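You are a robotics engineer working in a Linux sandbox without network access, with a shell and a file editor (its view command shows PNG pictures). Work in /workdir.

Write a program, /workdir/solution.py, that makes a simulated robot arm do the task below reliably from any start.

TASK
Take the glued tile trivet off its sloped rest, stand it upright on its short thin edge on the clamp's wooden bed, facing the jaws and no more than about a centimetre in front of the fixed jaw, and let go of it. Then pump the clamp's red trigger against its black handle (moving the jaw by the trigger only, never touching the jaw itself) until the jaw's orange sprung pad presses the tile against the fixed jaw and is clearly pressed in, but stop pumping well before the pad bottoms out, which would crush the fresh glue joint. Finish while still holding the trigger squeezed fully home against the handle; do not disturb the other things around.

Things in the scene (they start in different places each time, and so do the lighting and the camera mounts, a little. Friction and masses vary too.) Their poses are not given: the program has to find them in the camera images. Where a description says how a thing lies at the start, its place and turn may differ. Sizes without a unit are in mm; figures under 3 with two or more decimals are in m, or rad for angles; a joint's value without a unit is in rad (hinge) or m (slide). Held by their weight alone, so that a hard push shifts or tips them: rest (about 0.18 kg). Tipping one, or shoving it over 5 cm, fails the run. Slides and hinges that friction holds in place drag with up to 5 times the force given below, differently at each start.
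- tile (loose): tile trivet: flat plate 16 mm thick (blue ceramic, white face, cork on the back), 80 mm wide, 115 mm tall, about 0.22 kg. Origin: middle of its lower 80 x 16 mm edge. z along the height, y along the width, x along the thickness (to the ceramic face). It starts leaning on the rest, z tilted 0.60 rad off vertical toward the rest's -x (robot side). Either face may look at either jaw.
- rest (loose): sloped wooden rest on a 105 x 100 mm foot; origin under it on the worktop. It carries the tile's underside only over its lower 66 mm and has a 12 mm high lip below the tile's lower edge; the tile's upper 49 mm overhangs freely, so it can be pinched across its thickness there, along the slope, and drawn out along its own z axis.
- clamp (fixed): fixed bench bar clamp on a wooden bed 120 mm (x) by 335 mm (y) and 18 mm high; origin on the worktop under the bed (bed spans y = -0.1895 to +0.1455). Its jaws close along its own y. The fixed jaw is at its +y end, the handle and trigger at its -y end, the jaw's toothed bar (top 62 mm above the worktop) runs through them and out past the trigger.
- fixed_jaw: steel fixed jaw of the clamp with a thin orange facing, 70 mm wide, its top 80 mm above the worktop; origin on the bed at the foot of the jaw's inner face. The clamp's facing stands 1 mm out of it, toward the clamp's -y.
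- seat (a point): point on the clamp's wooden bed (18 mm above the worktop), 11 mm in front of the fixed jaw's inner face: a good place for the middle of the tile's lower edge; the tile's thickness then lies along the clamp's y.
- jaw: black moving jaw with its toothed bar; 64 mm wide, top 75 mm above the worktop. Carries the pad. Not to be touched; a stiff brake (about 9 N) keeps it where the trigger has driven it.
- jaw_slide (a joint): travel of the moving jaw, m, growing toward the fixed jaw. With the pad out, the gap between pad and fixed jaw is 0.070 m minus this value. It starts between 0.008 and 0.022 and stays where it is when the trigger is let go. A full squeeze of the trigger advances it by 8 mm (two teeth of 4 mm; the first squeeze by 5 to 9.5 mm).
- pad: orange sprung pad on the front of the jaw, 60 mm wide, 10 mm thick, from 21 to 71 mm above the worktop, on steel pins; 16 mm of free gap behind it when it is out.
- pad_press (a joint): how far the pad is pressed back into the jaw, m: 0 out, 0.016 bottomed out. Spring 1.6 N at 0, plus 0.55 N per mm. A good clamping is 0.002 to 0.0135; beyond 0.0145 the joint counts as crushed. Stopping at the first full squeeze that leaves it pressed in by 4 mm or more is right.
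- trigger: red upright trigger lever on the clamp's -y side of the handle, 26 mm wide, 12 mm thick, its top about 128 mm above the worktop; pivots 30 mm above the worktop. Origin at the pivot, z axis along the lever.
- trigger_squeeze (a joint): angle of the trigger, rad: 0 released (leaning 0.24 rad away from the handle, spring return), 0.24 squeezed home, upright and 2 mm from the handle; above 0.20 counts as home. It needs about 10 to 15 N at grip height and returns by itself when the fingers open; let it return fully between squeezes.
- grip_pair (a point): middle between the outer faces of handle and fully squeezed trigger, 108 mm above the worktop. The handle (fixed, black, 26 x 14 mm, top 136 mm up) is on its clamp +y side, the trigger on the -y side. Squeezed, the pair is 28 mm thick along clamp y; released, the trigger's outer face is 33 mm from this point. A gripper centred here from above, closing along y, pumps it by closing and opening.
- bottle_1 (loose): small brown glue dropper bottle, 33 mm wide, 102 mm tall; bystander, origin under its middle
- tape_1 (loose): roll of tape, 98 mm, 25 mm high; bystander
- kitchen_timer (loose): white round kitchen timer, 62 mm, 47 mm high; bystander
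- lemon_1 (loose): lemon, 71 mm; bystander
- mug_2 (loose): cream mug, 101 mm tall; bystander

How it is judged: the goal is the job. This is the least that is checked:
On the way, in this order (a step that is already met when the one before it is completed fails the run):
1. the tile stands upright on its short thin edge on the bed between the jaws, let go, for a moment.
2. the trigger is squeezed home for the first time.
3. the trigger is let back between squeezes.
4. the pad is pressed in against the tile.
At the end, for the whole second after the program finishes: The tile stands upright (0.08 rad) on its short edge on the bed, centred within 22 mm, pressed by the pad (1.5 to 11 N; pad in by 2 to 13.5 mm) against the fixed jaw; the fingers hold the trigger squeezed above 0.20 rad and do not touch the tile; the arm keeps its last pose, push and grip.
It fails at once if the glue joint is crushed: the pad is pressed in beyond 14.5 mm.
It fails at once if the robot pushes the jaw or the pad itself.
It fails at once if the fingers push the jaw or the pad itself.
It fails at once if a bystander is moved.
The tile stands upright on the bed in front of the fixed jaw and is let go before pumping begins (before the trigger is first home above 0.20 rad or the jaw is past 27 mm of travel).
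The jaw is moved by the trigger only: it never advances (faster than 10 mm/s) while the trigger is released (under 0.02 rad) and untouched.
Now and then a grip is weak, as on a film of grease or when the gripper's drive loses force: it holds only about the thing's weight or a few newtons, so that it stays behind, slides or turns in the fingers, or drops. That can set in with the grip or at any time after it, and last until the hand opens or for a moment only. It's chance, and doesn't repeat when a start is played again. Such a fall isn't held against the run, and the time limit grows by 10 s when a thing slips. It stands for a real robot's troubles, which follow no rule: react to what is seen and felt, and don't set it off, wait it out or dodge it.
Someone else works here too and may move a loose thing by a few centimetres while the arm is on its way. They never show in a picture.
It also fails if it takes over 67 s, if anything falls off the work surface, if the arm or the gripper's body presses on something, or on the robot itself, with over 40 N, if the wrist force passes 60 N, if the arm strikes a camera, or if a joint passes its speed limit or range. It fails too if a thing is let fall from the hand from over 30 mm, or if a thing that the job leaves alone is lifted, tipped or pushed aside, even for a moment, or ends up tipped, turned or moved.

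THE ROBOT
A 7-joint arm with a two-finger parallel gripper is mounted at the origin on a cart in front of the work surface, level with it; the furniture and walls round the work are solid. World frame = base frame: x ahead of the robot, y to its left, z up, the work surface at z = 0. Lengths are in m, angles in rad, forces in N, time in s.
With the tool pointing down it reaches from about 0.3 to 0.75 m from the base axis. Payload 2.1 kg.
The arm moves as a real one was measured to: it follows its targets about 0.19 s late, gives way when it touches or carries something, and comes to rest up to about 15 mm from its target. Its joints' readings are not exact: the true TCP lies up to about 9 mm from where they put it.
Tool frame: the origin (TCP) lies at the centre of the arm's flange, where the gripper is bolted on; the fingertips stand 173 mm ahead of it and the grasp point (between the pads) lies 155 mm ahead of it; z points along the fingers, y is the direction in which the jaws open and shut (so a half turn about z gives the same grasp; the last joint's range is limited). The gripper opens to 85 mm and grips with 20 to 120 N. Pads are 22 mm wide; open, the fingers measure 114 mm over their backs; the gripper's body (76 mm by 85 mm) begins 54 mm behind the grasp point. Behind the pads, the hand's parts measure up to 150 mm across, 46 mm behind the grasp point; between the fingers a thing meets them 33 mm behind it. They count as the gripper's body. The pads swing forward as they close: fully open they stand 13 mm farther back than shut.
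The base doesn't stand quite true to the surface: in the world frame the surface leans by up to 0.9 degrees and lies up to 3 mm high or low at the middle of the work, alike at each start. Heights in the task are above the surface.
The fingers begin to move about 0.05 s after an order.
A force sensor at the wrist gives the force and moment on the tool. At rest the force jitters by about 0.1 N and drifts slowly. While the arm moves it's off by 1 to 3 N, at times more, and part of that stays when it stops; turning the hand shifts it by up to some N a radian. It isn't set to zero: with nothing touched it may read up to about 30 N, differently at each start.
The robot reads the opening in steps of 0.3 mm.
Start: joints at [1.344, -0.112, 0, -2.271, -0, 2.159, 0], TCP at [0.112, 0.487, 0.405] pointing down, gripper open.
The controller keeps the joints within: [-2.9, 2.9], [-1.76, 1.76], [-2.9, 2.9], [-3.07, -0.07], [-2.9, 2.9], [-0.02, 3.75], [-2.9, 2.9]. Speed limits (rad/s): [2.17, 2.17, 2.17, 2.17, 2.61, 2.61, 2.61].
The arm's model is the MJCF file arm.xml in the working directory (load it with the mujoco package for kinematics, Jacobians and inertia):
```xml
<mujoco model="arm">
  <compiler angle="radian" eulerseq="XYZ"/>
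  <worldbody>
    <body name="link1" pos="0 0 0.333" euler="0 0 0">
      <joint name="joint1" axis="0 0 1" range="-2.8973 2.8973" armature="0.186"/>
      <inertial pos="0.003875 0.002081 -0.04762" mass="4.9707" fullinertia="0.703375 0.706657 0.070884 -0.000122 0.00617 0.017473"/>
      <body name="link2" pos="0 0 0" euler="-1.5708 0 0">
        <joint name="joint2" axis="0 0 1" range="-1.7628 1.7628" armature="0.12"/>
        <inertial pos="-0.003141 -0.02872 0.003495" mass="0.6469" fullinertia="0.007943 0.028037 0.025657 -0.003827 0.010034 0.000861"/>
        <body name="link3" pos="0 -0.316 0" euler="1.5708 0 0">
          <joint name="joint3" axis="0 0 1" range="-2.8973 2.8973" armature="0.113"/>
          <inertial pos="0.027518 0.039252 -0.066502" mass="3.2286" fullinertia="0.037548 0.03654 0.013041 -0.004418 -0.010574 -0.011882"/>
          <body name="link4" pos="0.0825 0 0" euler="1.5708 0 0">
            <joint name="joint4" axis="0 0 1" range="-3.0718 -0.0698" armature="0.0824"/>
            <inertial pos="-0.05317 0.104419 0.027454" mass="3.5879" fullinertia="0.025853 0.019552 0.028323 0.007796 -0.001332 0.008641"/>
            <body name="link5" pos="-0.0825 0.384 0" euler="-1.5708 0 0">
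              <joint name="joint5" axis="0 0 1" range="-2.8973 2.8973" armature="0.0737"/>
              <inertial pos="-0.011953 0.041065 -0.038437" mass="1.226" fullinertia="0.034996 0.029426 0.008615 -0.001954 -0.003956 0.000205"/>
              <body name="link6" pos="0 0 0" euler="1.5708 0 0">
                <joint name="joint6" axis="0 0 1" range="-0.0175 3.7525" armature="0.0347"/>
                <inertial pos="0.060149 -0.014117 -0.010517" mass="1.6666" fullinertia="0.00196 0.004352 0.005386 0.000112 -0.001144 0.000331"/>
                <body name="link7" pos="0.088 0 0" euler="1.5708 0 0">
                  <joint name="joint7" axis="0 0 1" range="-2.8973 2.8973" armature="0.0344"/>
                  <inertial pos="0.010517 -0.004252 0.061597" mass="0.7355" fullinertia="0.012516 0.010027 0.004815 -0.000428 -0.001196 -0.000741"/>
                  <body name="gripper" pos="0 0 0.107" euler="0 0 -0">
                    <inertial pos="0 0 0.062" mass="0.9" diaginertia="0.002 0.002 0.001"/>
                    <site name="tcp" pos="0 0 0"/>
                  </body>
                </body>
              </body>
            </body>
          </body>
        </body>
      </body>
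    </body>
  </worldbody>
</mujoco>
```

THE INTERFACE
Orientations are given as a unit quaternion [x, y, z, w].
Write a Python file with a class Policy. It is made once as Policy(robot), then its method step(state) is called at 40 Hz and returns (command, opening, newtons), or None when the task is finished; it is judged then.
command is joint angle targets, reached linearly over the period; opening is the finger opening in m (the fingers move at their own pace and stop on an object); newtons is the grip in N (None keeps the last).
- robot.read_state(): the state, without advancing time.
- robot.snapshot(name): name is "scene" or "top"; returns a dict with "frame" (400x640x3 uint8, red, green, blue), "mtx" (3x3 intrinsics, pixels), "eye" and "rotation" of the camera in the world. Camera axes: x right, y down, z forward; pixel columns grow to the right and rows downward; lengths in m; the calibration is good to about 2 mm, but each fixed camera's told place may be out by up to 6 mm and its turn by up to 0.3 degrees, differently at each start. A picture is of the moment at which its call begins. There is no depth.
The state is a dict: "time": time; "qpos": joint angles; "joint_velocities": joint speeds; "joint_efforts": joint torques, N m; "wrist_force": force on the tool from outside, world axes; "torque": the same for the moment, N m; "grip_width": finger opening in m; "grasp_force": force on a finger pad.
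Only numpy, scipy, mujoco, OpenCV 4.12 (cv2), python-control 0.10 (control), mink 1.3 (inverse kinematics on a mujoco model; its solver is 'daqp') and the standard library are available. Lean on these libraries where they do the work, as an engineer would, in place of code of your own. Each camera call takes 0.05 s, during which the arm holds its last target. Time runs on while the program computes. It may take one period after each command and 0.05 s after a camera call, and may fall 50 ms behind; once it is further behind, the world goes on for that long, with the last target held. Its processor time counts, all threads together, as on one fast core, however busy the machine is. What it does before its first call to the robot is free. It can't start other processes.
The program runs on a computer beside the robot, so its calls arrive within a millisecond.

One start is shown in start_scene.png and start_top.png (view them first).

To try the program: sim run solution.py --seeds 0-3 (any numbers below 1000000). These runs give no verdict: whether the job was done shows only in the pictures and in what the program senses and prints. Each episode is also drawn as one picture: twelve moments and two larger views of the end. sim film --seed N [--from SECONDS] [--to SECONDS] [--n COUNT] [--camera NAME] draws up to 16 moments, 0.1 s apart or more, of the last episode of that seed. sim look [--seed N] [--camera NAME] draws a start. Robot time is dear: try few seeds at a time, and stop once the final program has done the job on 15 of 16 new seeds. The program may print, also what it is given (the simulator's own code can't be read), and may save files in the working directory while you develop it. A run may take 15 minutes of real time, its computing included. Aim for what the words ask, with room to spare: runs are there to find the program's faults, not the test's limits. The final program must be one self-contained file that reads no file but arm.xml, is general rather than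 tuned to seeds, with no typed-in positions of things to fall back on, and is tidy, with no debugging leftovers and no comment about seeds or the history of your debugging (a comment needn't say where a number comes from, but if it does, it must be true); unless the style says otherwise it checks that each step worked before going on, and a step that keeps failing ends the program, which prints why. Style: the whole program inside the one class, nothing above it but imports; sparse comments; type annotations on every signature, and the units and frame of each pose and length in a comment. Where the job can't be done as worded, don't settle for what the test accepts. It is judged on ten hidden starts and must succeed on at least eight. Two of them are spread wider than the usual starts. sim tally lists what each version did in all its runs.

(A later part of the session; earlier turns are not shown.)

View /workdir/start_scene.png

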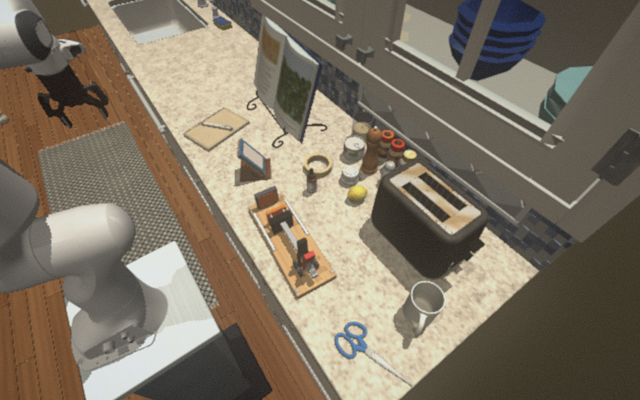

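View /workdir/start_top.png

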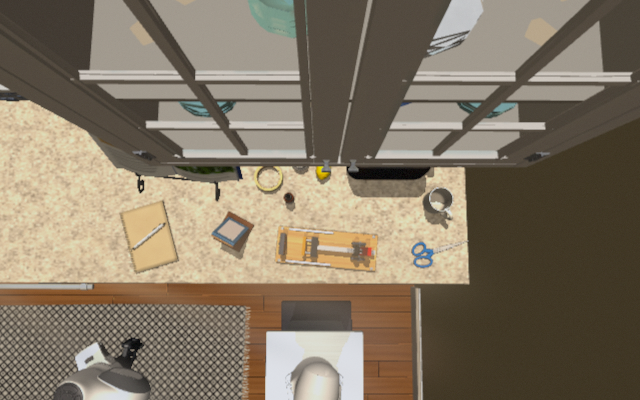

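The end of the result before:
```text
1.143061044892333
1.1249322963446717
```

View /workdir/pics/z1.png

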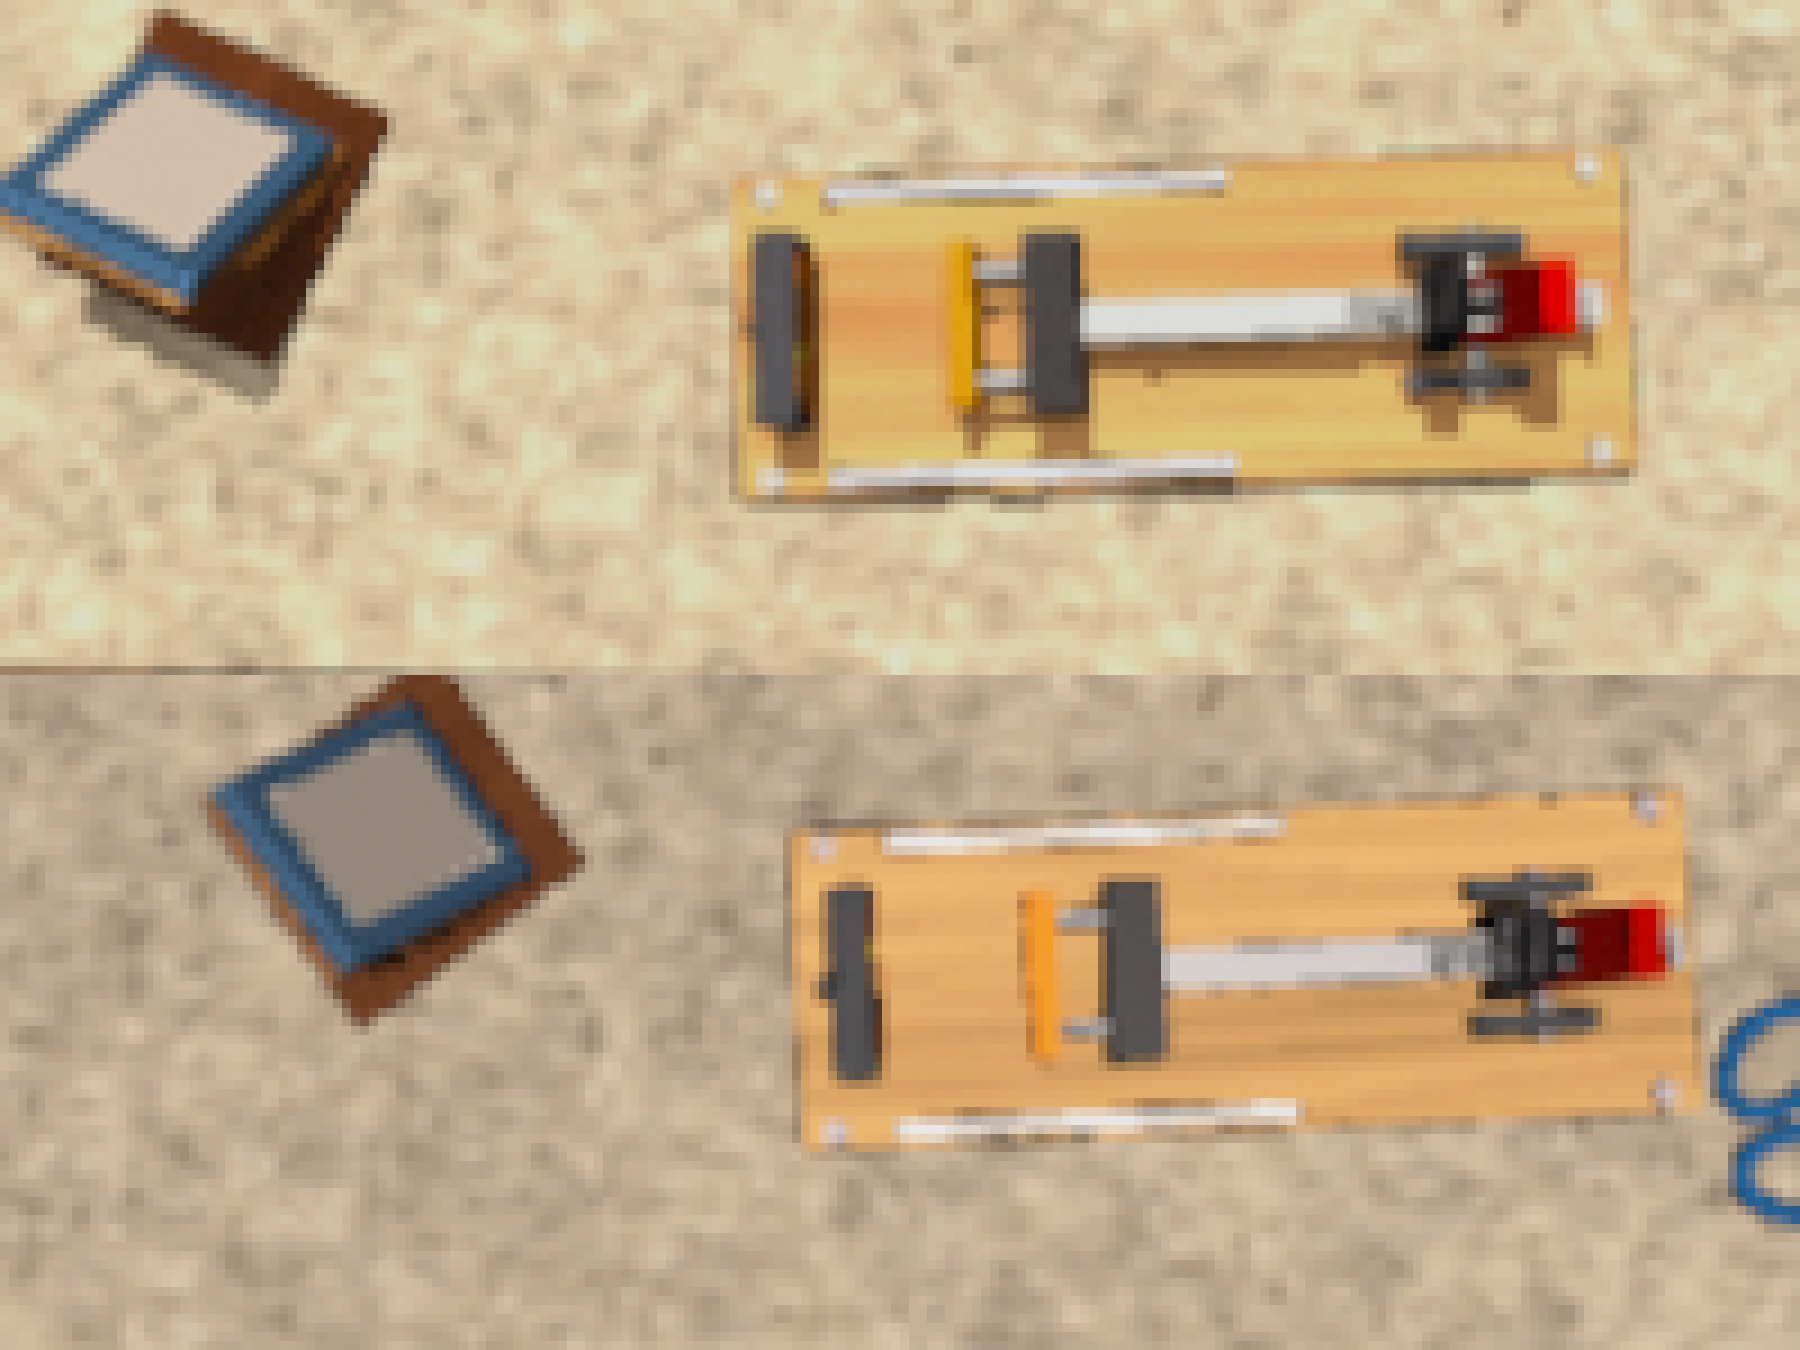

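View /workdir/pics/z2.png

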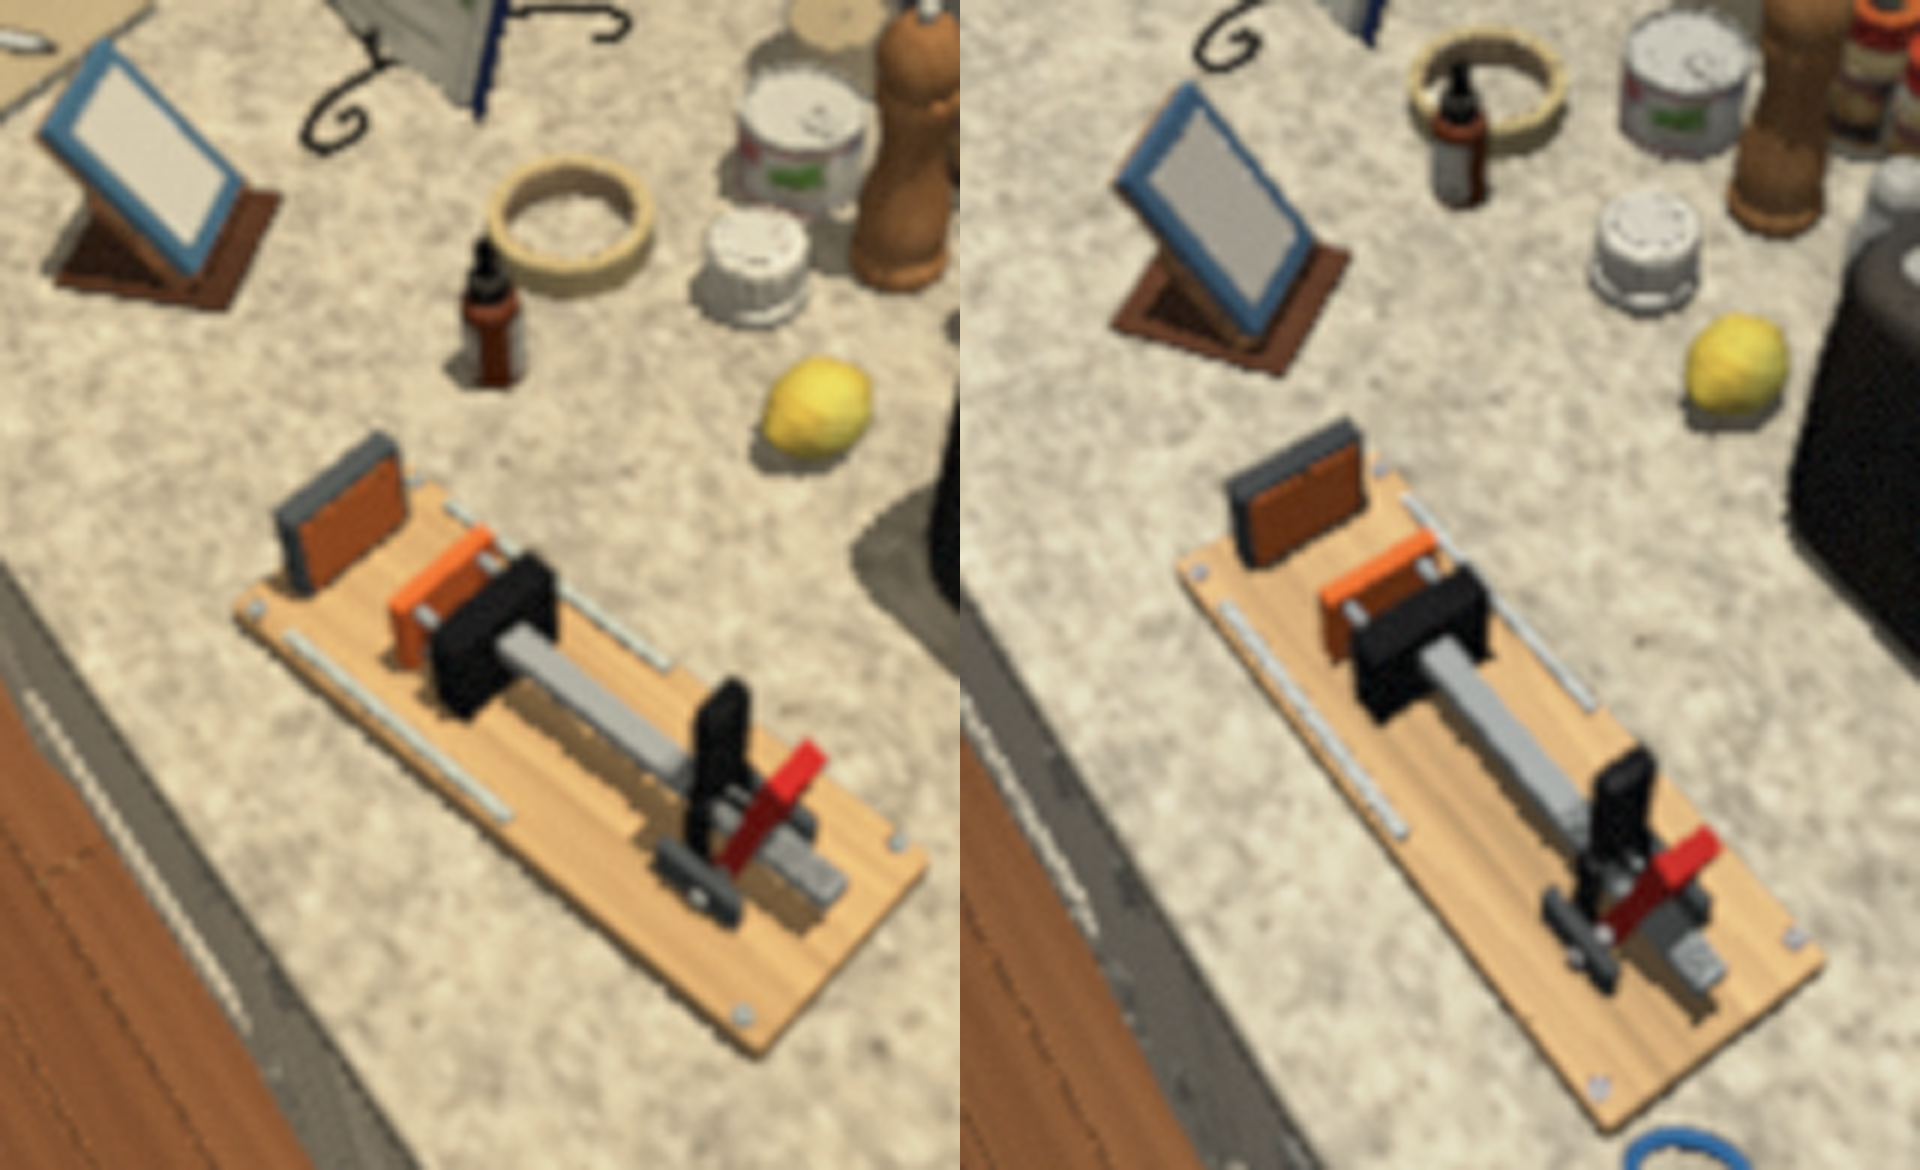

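```bash
cd /workdir; cat > eng.py <<'E'
import cv2, numpy as np, pickle, itertools, time
from scipy.spatial.transform import Rotation as R
cv2.setNumThreads(1)
S=4
CORN=np.array(list(itertools.product((0,1),repeat=3)))
FACES=np.array([[[0,1,3,2],[4,5,7,6]],[[0,1,5,4],[2,3,7,6]],[[0,2,6,4],[1,3,7,5]]])
def pose(p=(0,0,0),r=(0,0,0)):
    T=np.eye(4);T[:3,:3]=cv2.Rodrigues(np.array(r,float))[0];T[:3,3]=p;return T
def ap(T,P): return np.asarray(P)@T[:3,:3].T+T[:3,3]
def view(c):
    return dict(img=c['frame'].astype(np.float32),eye=np.array(c['eye'],float),KR=np.array(c['mtx'])@R.from_quat(c['rotation']).as_matrix().T)
def proj(v,P):
    p=(np.asarray(P)-v['eye'])@v['KR'].T
    return p[...,:2]/p[...,2:]
def back(v,uv,z):
    d=np.linalg.solve(v['KR'],[uv[0],uv[1],1]);return v['eye']+d*(z-v['eye'][2])/d[2]
def boxes(T,rows): return [(T,np.array(r,float).reshape(3,2)/1000) for r in rows]
def corners(b): return ap(b[0],b[1][[0,1,2],CORN])
def render(v,bs,lo,sz):
    lab=np.zeros((sz[1]*S,sz[0]*S),np.uint8); near=np.zeros(lab.shape,np.float32)
    rays=np.linalg.inv(v['KR'])@np.array([[1/S,0,lo[0]-.5+.5/S],[0,1/S,lo[1]-.5+.5/S],[0,0,1]])
    for i,(T,sp) in enumerate(bs):
        uv=(proj(v,corners((T,sp)))-lo+.5)*S-.5
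        a=np.maximum(uv.min(0).astype(int),0);b=np.minimum(uv.max(0).astype(int)+2,sz*S)
        if (b<=a).any(): continue
        w=np.s_[a[1]:b[1],a[0]:b[0]]
        e=(v['eye']-T[:3,3])@T[:3,:3]; loc=T[:3,:3].T@rays
        pts=np.rint((uv-a)*16).astype(np.int32)
        xs=np.arange(a[0],b[0],dtype=np.float32);ys=np.arange(a[1],b[1],dtype=np.float32)[:,None]
        for k in range(3):
            if sp[k,0]<=e[k]<=sp[k,1]: continue
            side=int(e[k]>sp[k,1])
            c=(loc[k]/(sp[k,side]-e[k])).astype(np.float32)
            m=np.zeros(lab[w].shape,np.uint8);cv2.fillConvexPoly(m,pts[FACES[k,side]],1,8,4)
            d=c[0]*xs+(c[1]*ys+c[2])
            m=m.view(bool)&(d>near[w])
            np.copyto(near[w],d,where=m);np.copyto(lab[w],1+3*i+k,where=m)
    return lab
def paint(lab,col,sig):
    im=cv2.LUT(cv2.merge([lab]*4),col[None])
    im=cv2.resize(im,None,fx=1/S,fy=1/S,interpolation=cv2.INTER_AREA).astype(np.float32)
    return cv2.GaussianBlur(im,(0,0),sig)
def compare(v,bs,blur=0.,dbg=None):
    uv=proj(v,np.vstack([corners(b) for b in bs]))
    lo=np.maximum(uv.min(0).astype(int)-8,0);hi=np.minimum(uv.max(0).astype(int)+9,[640,400]);sz=hi-lo
    img=v['img'][lo[1]:hi[1],lo[0]:hi[0]]
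    lab=render(v,bs,lo,sz)
    col=np.zeros((256,4),np.uint8);col[1:,3]=255
    cover=paint(lab,col,.6)[...,3]/255
    out=(cover<.03).astype(np.float32)+1e-5
    bg=cv2.GaussianBlur(img*out[...,None],(0,0),3)/cv2.GaussianBlur(out,(0,0),3)[...,None]
    sub=lab[1::2,1::2];n=np.bincount(sub.ravel(),minlength=256)+1e-3
    def pred(l,sig):
        p=paint(l,col,sig);return p[...,:3]+(1-p[...,3:]/255)*bg
    res=img
    for _ in range(3):
        up=cv2.resize(res,sub.shape[::-1],interpolation=cv2.INTER_NEAREST).reshape(-1,3)
        dc=np.stack([np.bincount(sub.ravel(),up[:,k],256)/n for k in range(3)],1)
        col[1:,:3]=np.clip(col[:,:3]+dc+.5,0,255)[1:]
        res=img-pred(lab,.6)
    sig=np.hypot(.6,blur)
    if blur: img=cv2.GaussianBlur(img,(0,0),blur)
    use=cv2.dilate((cover>.3).astype(np.uint8),np.ones((5,5)))>0
    r=(img-pred(lab,sig))[use]
    w=1/np.sqrt(1+(r**2).sum(1,keepdims=True)/40**2)
    if dbg is not None: dbg.append(np.hstack([img,pred(lab,sig),128+(img-pred(lab,sig))*use[...,None]]))
    return (r*w).ravel(), lambda b:((img-pred(render(v,b,lo,sz),sig))[use]*w).ravel()
def lin(vs,model,x,step,blur=0):
    cs=[compare(v,model(x),blur) for v in vs]
    f=lambda y:np.concatenate([c[1](model(y)) for c in cs])
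    return np.concatenate([c[0] for c in cs]),np.stack([(f(x+d)-f(x-d))/2 for d in np.diag(step)],1)
def fit(vs,model,x,step,blurs=(2,2,1,1,.5,.5,.5)):
    x=np.array(x,float);step=np.array(step)
    for b in blurs:
        k=max(1,b)
        r,J=lin(vs,model,x,step*k,b)
        x-=1.3*np.clip(np.linalg.solve(J.T@J+50*np.eye(len(x)),J.T@r),-3,3)*step*k
    return x
G=dict(fy=115.5,ft=16,jt=20,jo=0,gy=-122,bw=9,c0=-145,c1=-100,cx0=21,cx1=28,cz=42,r0=-38,r1=112,rx=53,bl=-200,fw=32,fz=77,jz=21,
  tx=22,tz=20,ck=-4,wy=31,w0=9,w1=106,f0=-52,f1=52,fh=8,lx=0,ly=0)
def ground(x,y,yaw,g=G): return pose((.45,0,0),(g['lx']/300,g['ly']/300,0))@pose((x-.45,y,0),(0,0,yaw))
def clamp(x,g=G):
    T=ground(*x[:3],g);fy=g['fy'];p=fy-70+x[3]*1000;gy=g['gy']
    return boxes(T,[(-60,60,-189.5,145.5,0,18),(-35,35,fy,fy+g['ft'],18,80),(-g['fw'],g['fw'],fy-1,fy,21,g['fz']),
      (-30,30,p-10+g['jo'],p+g['jo'],21,71),(-32,32,p-26-g['jt'],p-26,g['jz'],75),(-g['bw'],g['bw'],g['bl']+x[3]*1000,p-30,52,62),
      (-13,13,gy,gy+14,18,136),(17,23,p-26,p-10,59,65),(-23,-17,p-26,p-10,59,65),(-18,18,gy,gy+14,18,70),
      (g['cx0'],g['cx1'],g['c0'],g['c1'],18,g['cz']),(-g['cx1'],-g['cx0'],g['c0'],g['c1'],18,g['cz']),
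      (g['rx']-3,g['rx']+3,g['r0'],g['r1'],18,21),(-g['rx']-3,-g['rx']+3,g['r0'],g['r1'],18,21)])+\
      boxes(T@pose((0,(gy-8)/1000,.03),(.24,0,0)),[(-13,13,-6,6,42,98)])
def tile(T,g=G): return boxes(T,[(g['ck'],8,-40,40,0,115),(-8,g['ck'],-40,40,0,115),(8,8.4,-g['wy'],g['wy'],g['w0'],g['w1'])])
def lean(x,g=G): return ground(*x[:3],g)@pose((g['tx']/1000,0,g['tz']/1000),(0,-.6,0))
def rest(x,g=G):
    T=lean(x,g)
    return tile(T,g)+boxes(ground(*x[:3],g),[(-52.5,52.5,-50,50,0,g['fh'])])+boxes(T,[(-16,-8,-45,45,-6,66)])
def blue(img): return np.clip((img[...,2]-img[...,0])/(img[...,2]+img[...,0]+10)*5,0,1)
def samp(m,uv):
    uv=uv.astype(np.float32);return cv2.remap(m,uv[...,0],uv[...,1],cv2.INTER_LINEAR)
def find_clamp(v):
    im=v['img'];red=(im[...,0]>2.5*im[...,1:].max(2)+15).astype(np.uint8)
    n,_,st,cen=cv2.connectedComponentsWithStats(red)
    val=cv2.GaussianBlur(im[...,0],(0,0),1);warm=im[...,0]-im[...,2]
    Ts=[];xs=[]
    for i in range(1,n):
        if st[i,4]<12: continue
        p=back(v,cen[i],.11)
        for yaw in np.arange(-np.pi,np.pi,.02):
            o=p[:2]+.148*np.array([-np.sin(yaw),np.cos(yaw)]);xs.append([*o,yaw]);Ts.append(pose((*o,0),(0,0,yaw)))
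    Ts=np.array(Ts)
    def m(img,P): return samp(img,proj(v,np.array(P)/1000@Ts[:,:3,:3].transpose(0,2,1)+Ts[:,None,:3,3])).mean(1)
    bed=[(x,y,18) for x in(-43,43) for y in range(-170,140,20)]
    sc=m(val,bed)-m(val,[(x,123,80) for x in range(-30,31,6)])+m(warm,bed)-m(warm,[(0,y,62) for y in range(-90,10,10)])
    x=xs[sc.argmax()];T=Ts[sc.argmax()]
    ss=np.arange(0,.03,.001)
    s=ss[np.argmin(samp(val,proj(v,ap(T,[[(a/1000,b/1000+s,.075) for a in(-25,0,25) for b in(2,9,17)] for s in ss]))).mean(1))]
    return np.r_[x,s],sc.max()
def find_tile(vs):
    v=vs[1];bl=[blue(w['img']) for w in vs]
    n,_,st,cen=cv2.connectedComponentsWithStats((bl[1]>.3).astype(np.uint8))
    xs=[]
    for i in range(1,n):
        if not 40<st[i,4]<600: continue
        p=back(v,cen[i],.085)
        for yaw in np.arange(-np.pi,np.pi,.08):
            o=p[:2]+.015*np.array([np.cos(yaw),np.sin(yaw)]);xs.append([*o,yaw])
    Ts=np.array([lean(x) for x in xs])
    rim=[(8,y,z) for y in(-36,36) for z in range(5,115,15)]+[(8,y,z) for y in(-24,-8,8,24) for z in(4,111)]+[(2,y,115) for y in(-30,-10,10,30)]
    face=[(8,y,z) for y in(-20,0,20) for z in(25,45,70,90)]
    sc=0
    for w,b in zip(vs,bl):
        def m(P,d): return samp(b,proj(w,np.array(P)/1000@Ts[:,:3,:3].transpose(0,2,1)+Ts[:,None,:3,3])+d).mean(1)
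        sc=sc+np.max([m(rim,d)-m(face,d) for d in itertools.product((-2,0,2),repeat=2)],0)
    return np.array(xs[sc.argmax()]),sc.max()
def sheet(ims,name,k=4,cols=2):
    h=max(i.shape[0] for i in ims);w=max(i.shape[1] for i in ims)
    ims=[np.pad(i,((0,h-i.shape[0]),(0,w-i.shape[1]),(0,0))) for i in ims]
    while len(ims)%cols: ims.append(ims[0]*0)
    o=np.vstack([np.hstack(ims[i:i+cols]) for i in range(0,len(ims),cols)])
    cv2.imwrite(name,cv2.resize(np.clip(o,0,255).astype(np.uint8),None,fx=k,fy=k,interpolation=cv2.INTER_CUBIC)[...,::-1])
E
cat > t1.py <<'E'
from eng import *
np.set_printoptions(precision=4,suppress=True,linewidth=160)
out={};dbg=[]
for s in range(16):
    d=pickle.load(open(f'data/s{s}.pkl','rb'));vs=[view(d[n][0]) for n in('scene','top')]
    t=time.time()
    x0,sc=find_clamp(vs[1]);st=[.001,.001,.007,.001]
    xt=fit(vs[1:],clamp,x0,st);xs=fit(vs[:1],clamp,xt,st,(3,3,2,2,1,1,.5,.5))
    t1=time.time()
    vs[0]['eye'][:2]+=xt[:2]-xs[:2]
    r0,rs=find_tile(vs);st=[.001,.001,.02]
    rt=fit(vs[1:],rest,r0,st);r2=fit(vs[:1],rest,rt,st)
    print(s,round(sc),xt,xt-x0,xs-xt,'|',round(rs,2),rt,rt-r0,r2-rt,round(t1-t,2),round(time.time()-t1,2))
    if s in(1,):
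        compare(vs[0],clamp(np.r_[xt[:2],xs[2:]]),0,dbg);compare(vs[1],clamp(xt),0,dbg);compare(vs[0],rest(r2),0,dbg);compare(vs[1],rest(rt),0,dbg)
    out[s]=np.r_[xt,rt,xt[:2]-xs[:2],0,0]
pickle.dump(out,open('data/init.pkl','wb'));sheet(dbg,'pics/d.png',4,1)
E
export OMP_NUM_THREADS=1 OPENBLAS_NUM_THREADS=1; python t1.py
```

View /workdir/pics/d.png

```text
0 214 [ 0.4821 -0.1444 -0.0925  0.009 ] [-0.0018 -0.0039  0.0091  0.003 ] [-0.0053 -0.0017 -0.0077  0.0005] | 1.33 [ 0.5277  0.1861 -0.5768] [-0.0044  0.0075  0.0047] [ 0.003   0.0033 -0.0098] 0.71 0.17
1 244 [ 0.458  -0.0582  0.1767  0.0102] [-0.0008  0.0002 -0.0017 -0.0008] [ 0.0014 -0.0125 -0.0134  0.0006] | 1.55 [ 0.4811  0.3254 -0.8454] [0.001  0.009  0.0562] [ 0.0053  0.0027 -0.0116] 0.62 0.17
2 235 [ 0.4657 -0.0331 -0.1635  0.0142] [-0.002  -0.0061  0.0181  0.0072] [-0.009   0.0006 -0.0057  0.0002] | 1.43 [ 0.5299  0.2169 -0.5882] [-0.0053  0.0069 -0.0066] [0.004  0.0031 0.0249] 0.51 0.16
3 237 [ 0.4561 -0.1338  0.0355  0.0133] [ 0.0003 -0.0037 -0.0029  0.0033] [-0.0023  0.0025 -0.0128  0.    ] | 1.64 [ 0.5113  0.1593 -0.9226] [-0.0009  0.0068 -0.021 ] [ 0.0024 -0.0008 -0.016 ] 0.56 0.16
4 238 [ 0.3836 -0.3764  2.8952  0.0018] [0.0024 0.0055 0.0168 0.0018] [-0.007  -0.0005  0.0061 -0.008 ] | 1.28 [ 0.5012  0.2238 -0.7022] [-0.0038  0.0048 -0.1206] [0.0076 0.0019 0.022 ] 0.67 0.18
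5 213 [ 0.4922 -0.1406  0.174   0.0091] [ 0.0007 -0.001  -0.0044  0.0011] [ 0.003  -0.0038  0.0037 -0.0004] | 1.36 [ 0.5288  0.1524 -0.4677] [-0.005   0.0064 -0.0461] [ 0.0001  0.0047 -0.0108] 0.64 0.17
6 170 [ 0.4186 -0.0491 -0.1556  0.0132] [ 0.0024  0.0052 -0.014  -0.0058] [ 0.0007  0.0043 -0.0037  0.0008] | 1.18 [ 0.4697  0.2422 -0.2552] [-0.0043  0.0033 -0.0736] [0.0002 0.0024 0.0106] 0.55 0.17
7 210 [ 0.4697 -0.0101 -0.1074  0.0096] [ 0.0006 -0.0019 -0.0059  0.0016] [-0.0062 -0.0005 -0.0076 -0.0008] | 1.45 [ 0.5084  0.3053 -0.6096] [-0.0024  0.0076 -0.028 ] [0.0035 0.0035 0.0031] 0.5 0.18
8 201 [ 0.4444 -0.0235  0.1133  0.0084] [ 0.0014 -0.0038 -0.0051  0.0044] [ 0.0012 -0.0023 -0.0097  0.0003] | 1.17 [ 0.4933  0.2266 -0.945 ] [-0.0004  0.0053 -0.0434] [0.0055 0.0036 0.0335] 0.55 0.19
9 221 [0.4456 0.0076 0.0425 0.0155] [-0.0004 -0.0026  0.004   0.0035] [-0.0111  0.0015 -0.0009 -0.0002] | 1.36 [ 0.4996  0.3514 -0.4536] [-0.002   0.0053 -0.032 ] [0.0035 0.005  0.0599] 0.52 0.17
10 213 [ 0.4695 -0.0926 -0.1421  0.0144] [-0.001   0.0077 -0.0006 -0.0076] [ 0.0021 -0.0014 -0.0054  0.0002] | 0.69 [ 0.4826  0.2663 -0.3818] [-0.002   0.0014 -0.1202] [0.0001 0.0058 0.0237] 0.56 0.15
11 208 [ 0.4313 -0.0719 -0.1886  0.0176] [-0.0016 -0.0055 -0.007   0.0056] [-0.0024 -0.0033  0.0008  0.0001] | 1.44 [ 0.5264  0.2207 -1.0835] [-0.0005  0.0068 -0.0219] [ 0.006  -0.0001  0.0271] 0.54 0.18
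12 239 [ 0.411  -0.0981 -0.1329  0.0084] [ 0.0007 -0.0012 -0.0113  0.0004] [-0.0009 -0.0077 -0.0005 -0.0026] | 1.23 [ 0.4489  0.1514 -0.7284] [-0.0032  0.0033 -0.0668] [0.0014 0.0011 0.009 ] 0.56 0.18
13 203 [ 0.5103 -0.0358 -0.0992  0.0075] [-0.001   0.0054  0.0024 -0.0055] [-0.0072 -0.0018 -0.0035 -0.0008] | 1.56 [ 0.4418  0.3204 -0.6576] [-0.0031  0.0049 -0.076 ] [0.0024 0.0021 0.0076] 0.51 0.16
14 227 [ 0.4525 -0.0453  0.1522  0.0152] [-0.0014 -0.0006  0.0138  0.0002] [ 0.0008 -0.0035 -0.0116  0.0006] | 1.09 [ 0.5364  0.2829 -0.3899] [-0.0073  0.0071 -0.0483] [0.0022 0.0053 0.0003] 0.58 0.15
15 197 [ 0.4115 -0.3782 -3.0396  0.0175] [-0.0025  0.0062 -0.018  -0.0095] [-0.0118  0.0021 -0.0045  0.0162] | 1.0 [ 0.4761  0.2736 -0.9026] [-0.0032  0.004  -0.081 ] [ 0.0138 -0.0089 -0.0179] 0.65 0.19
```

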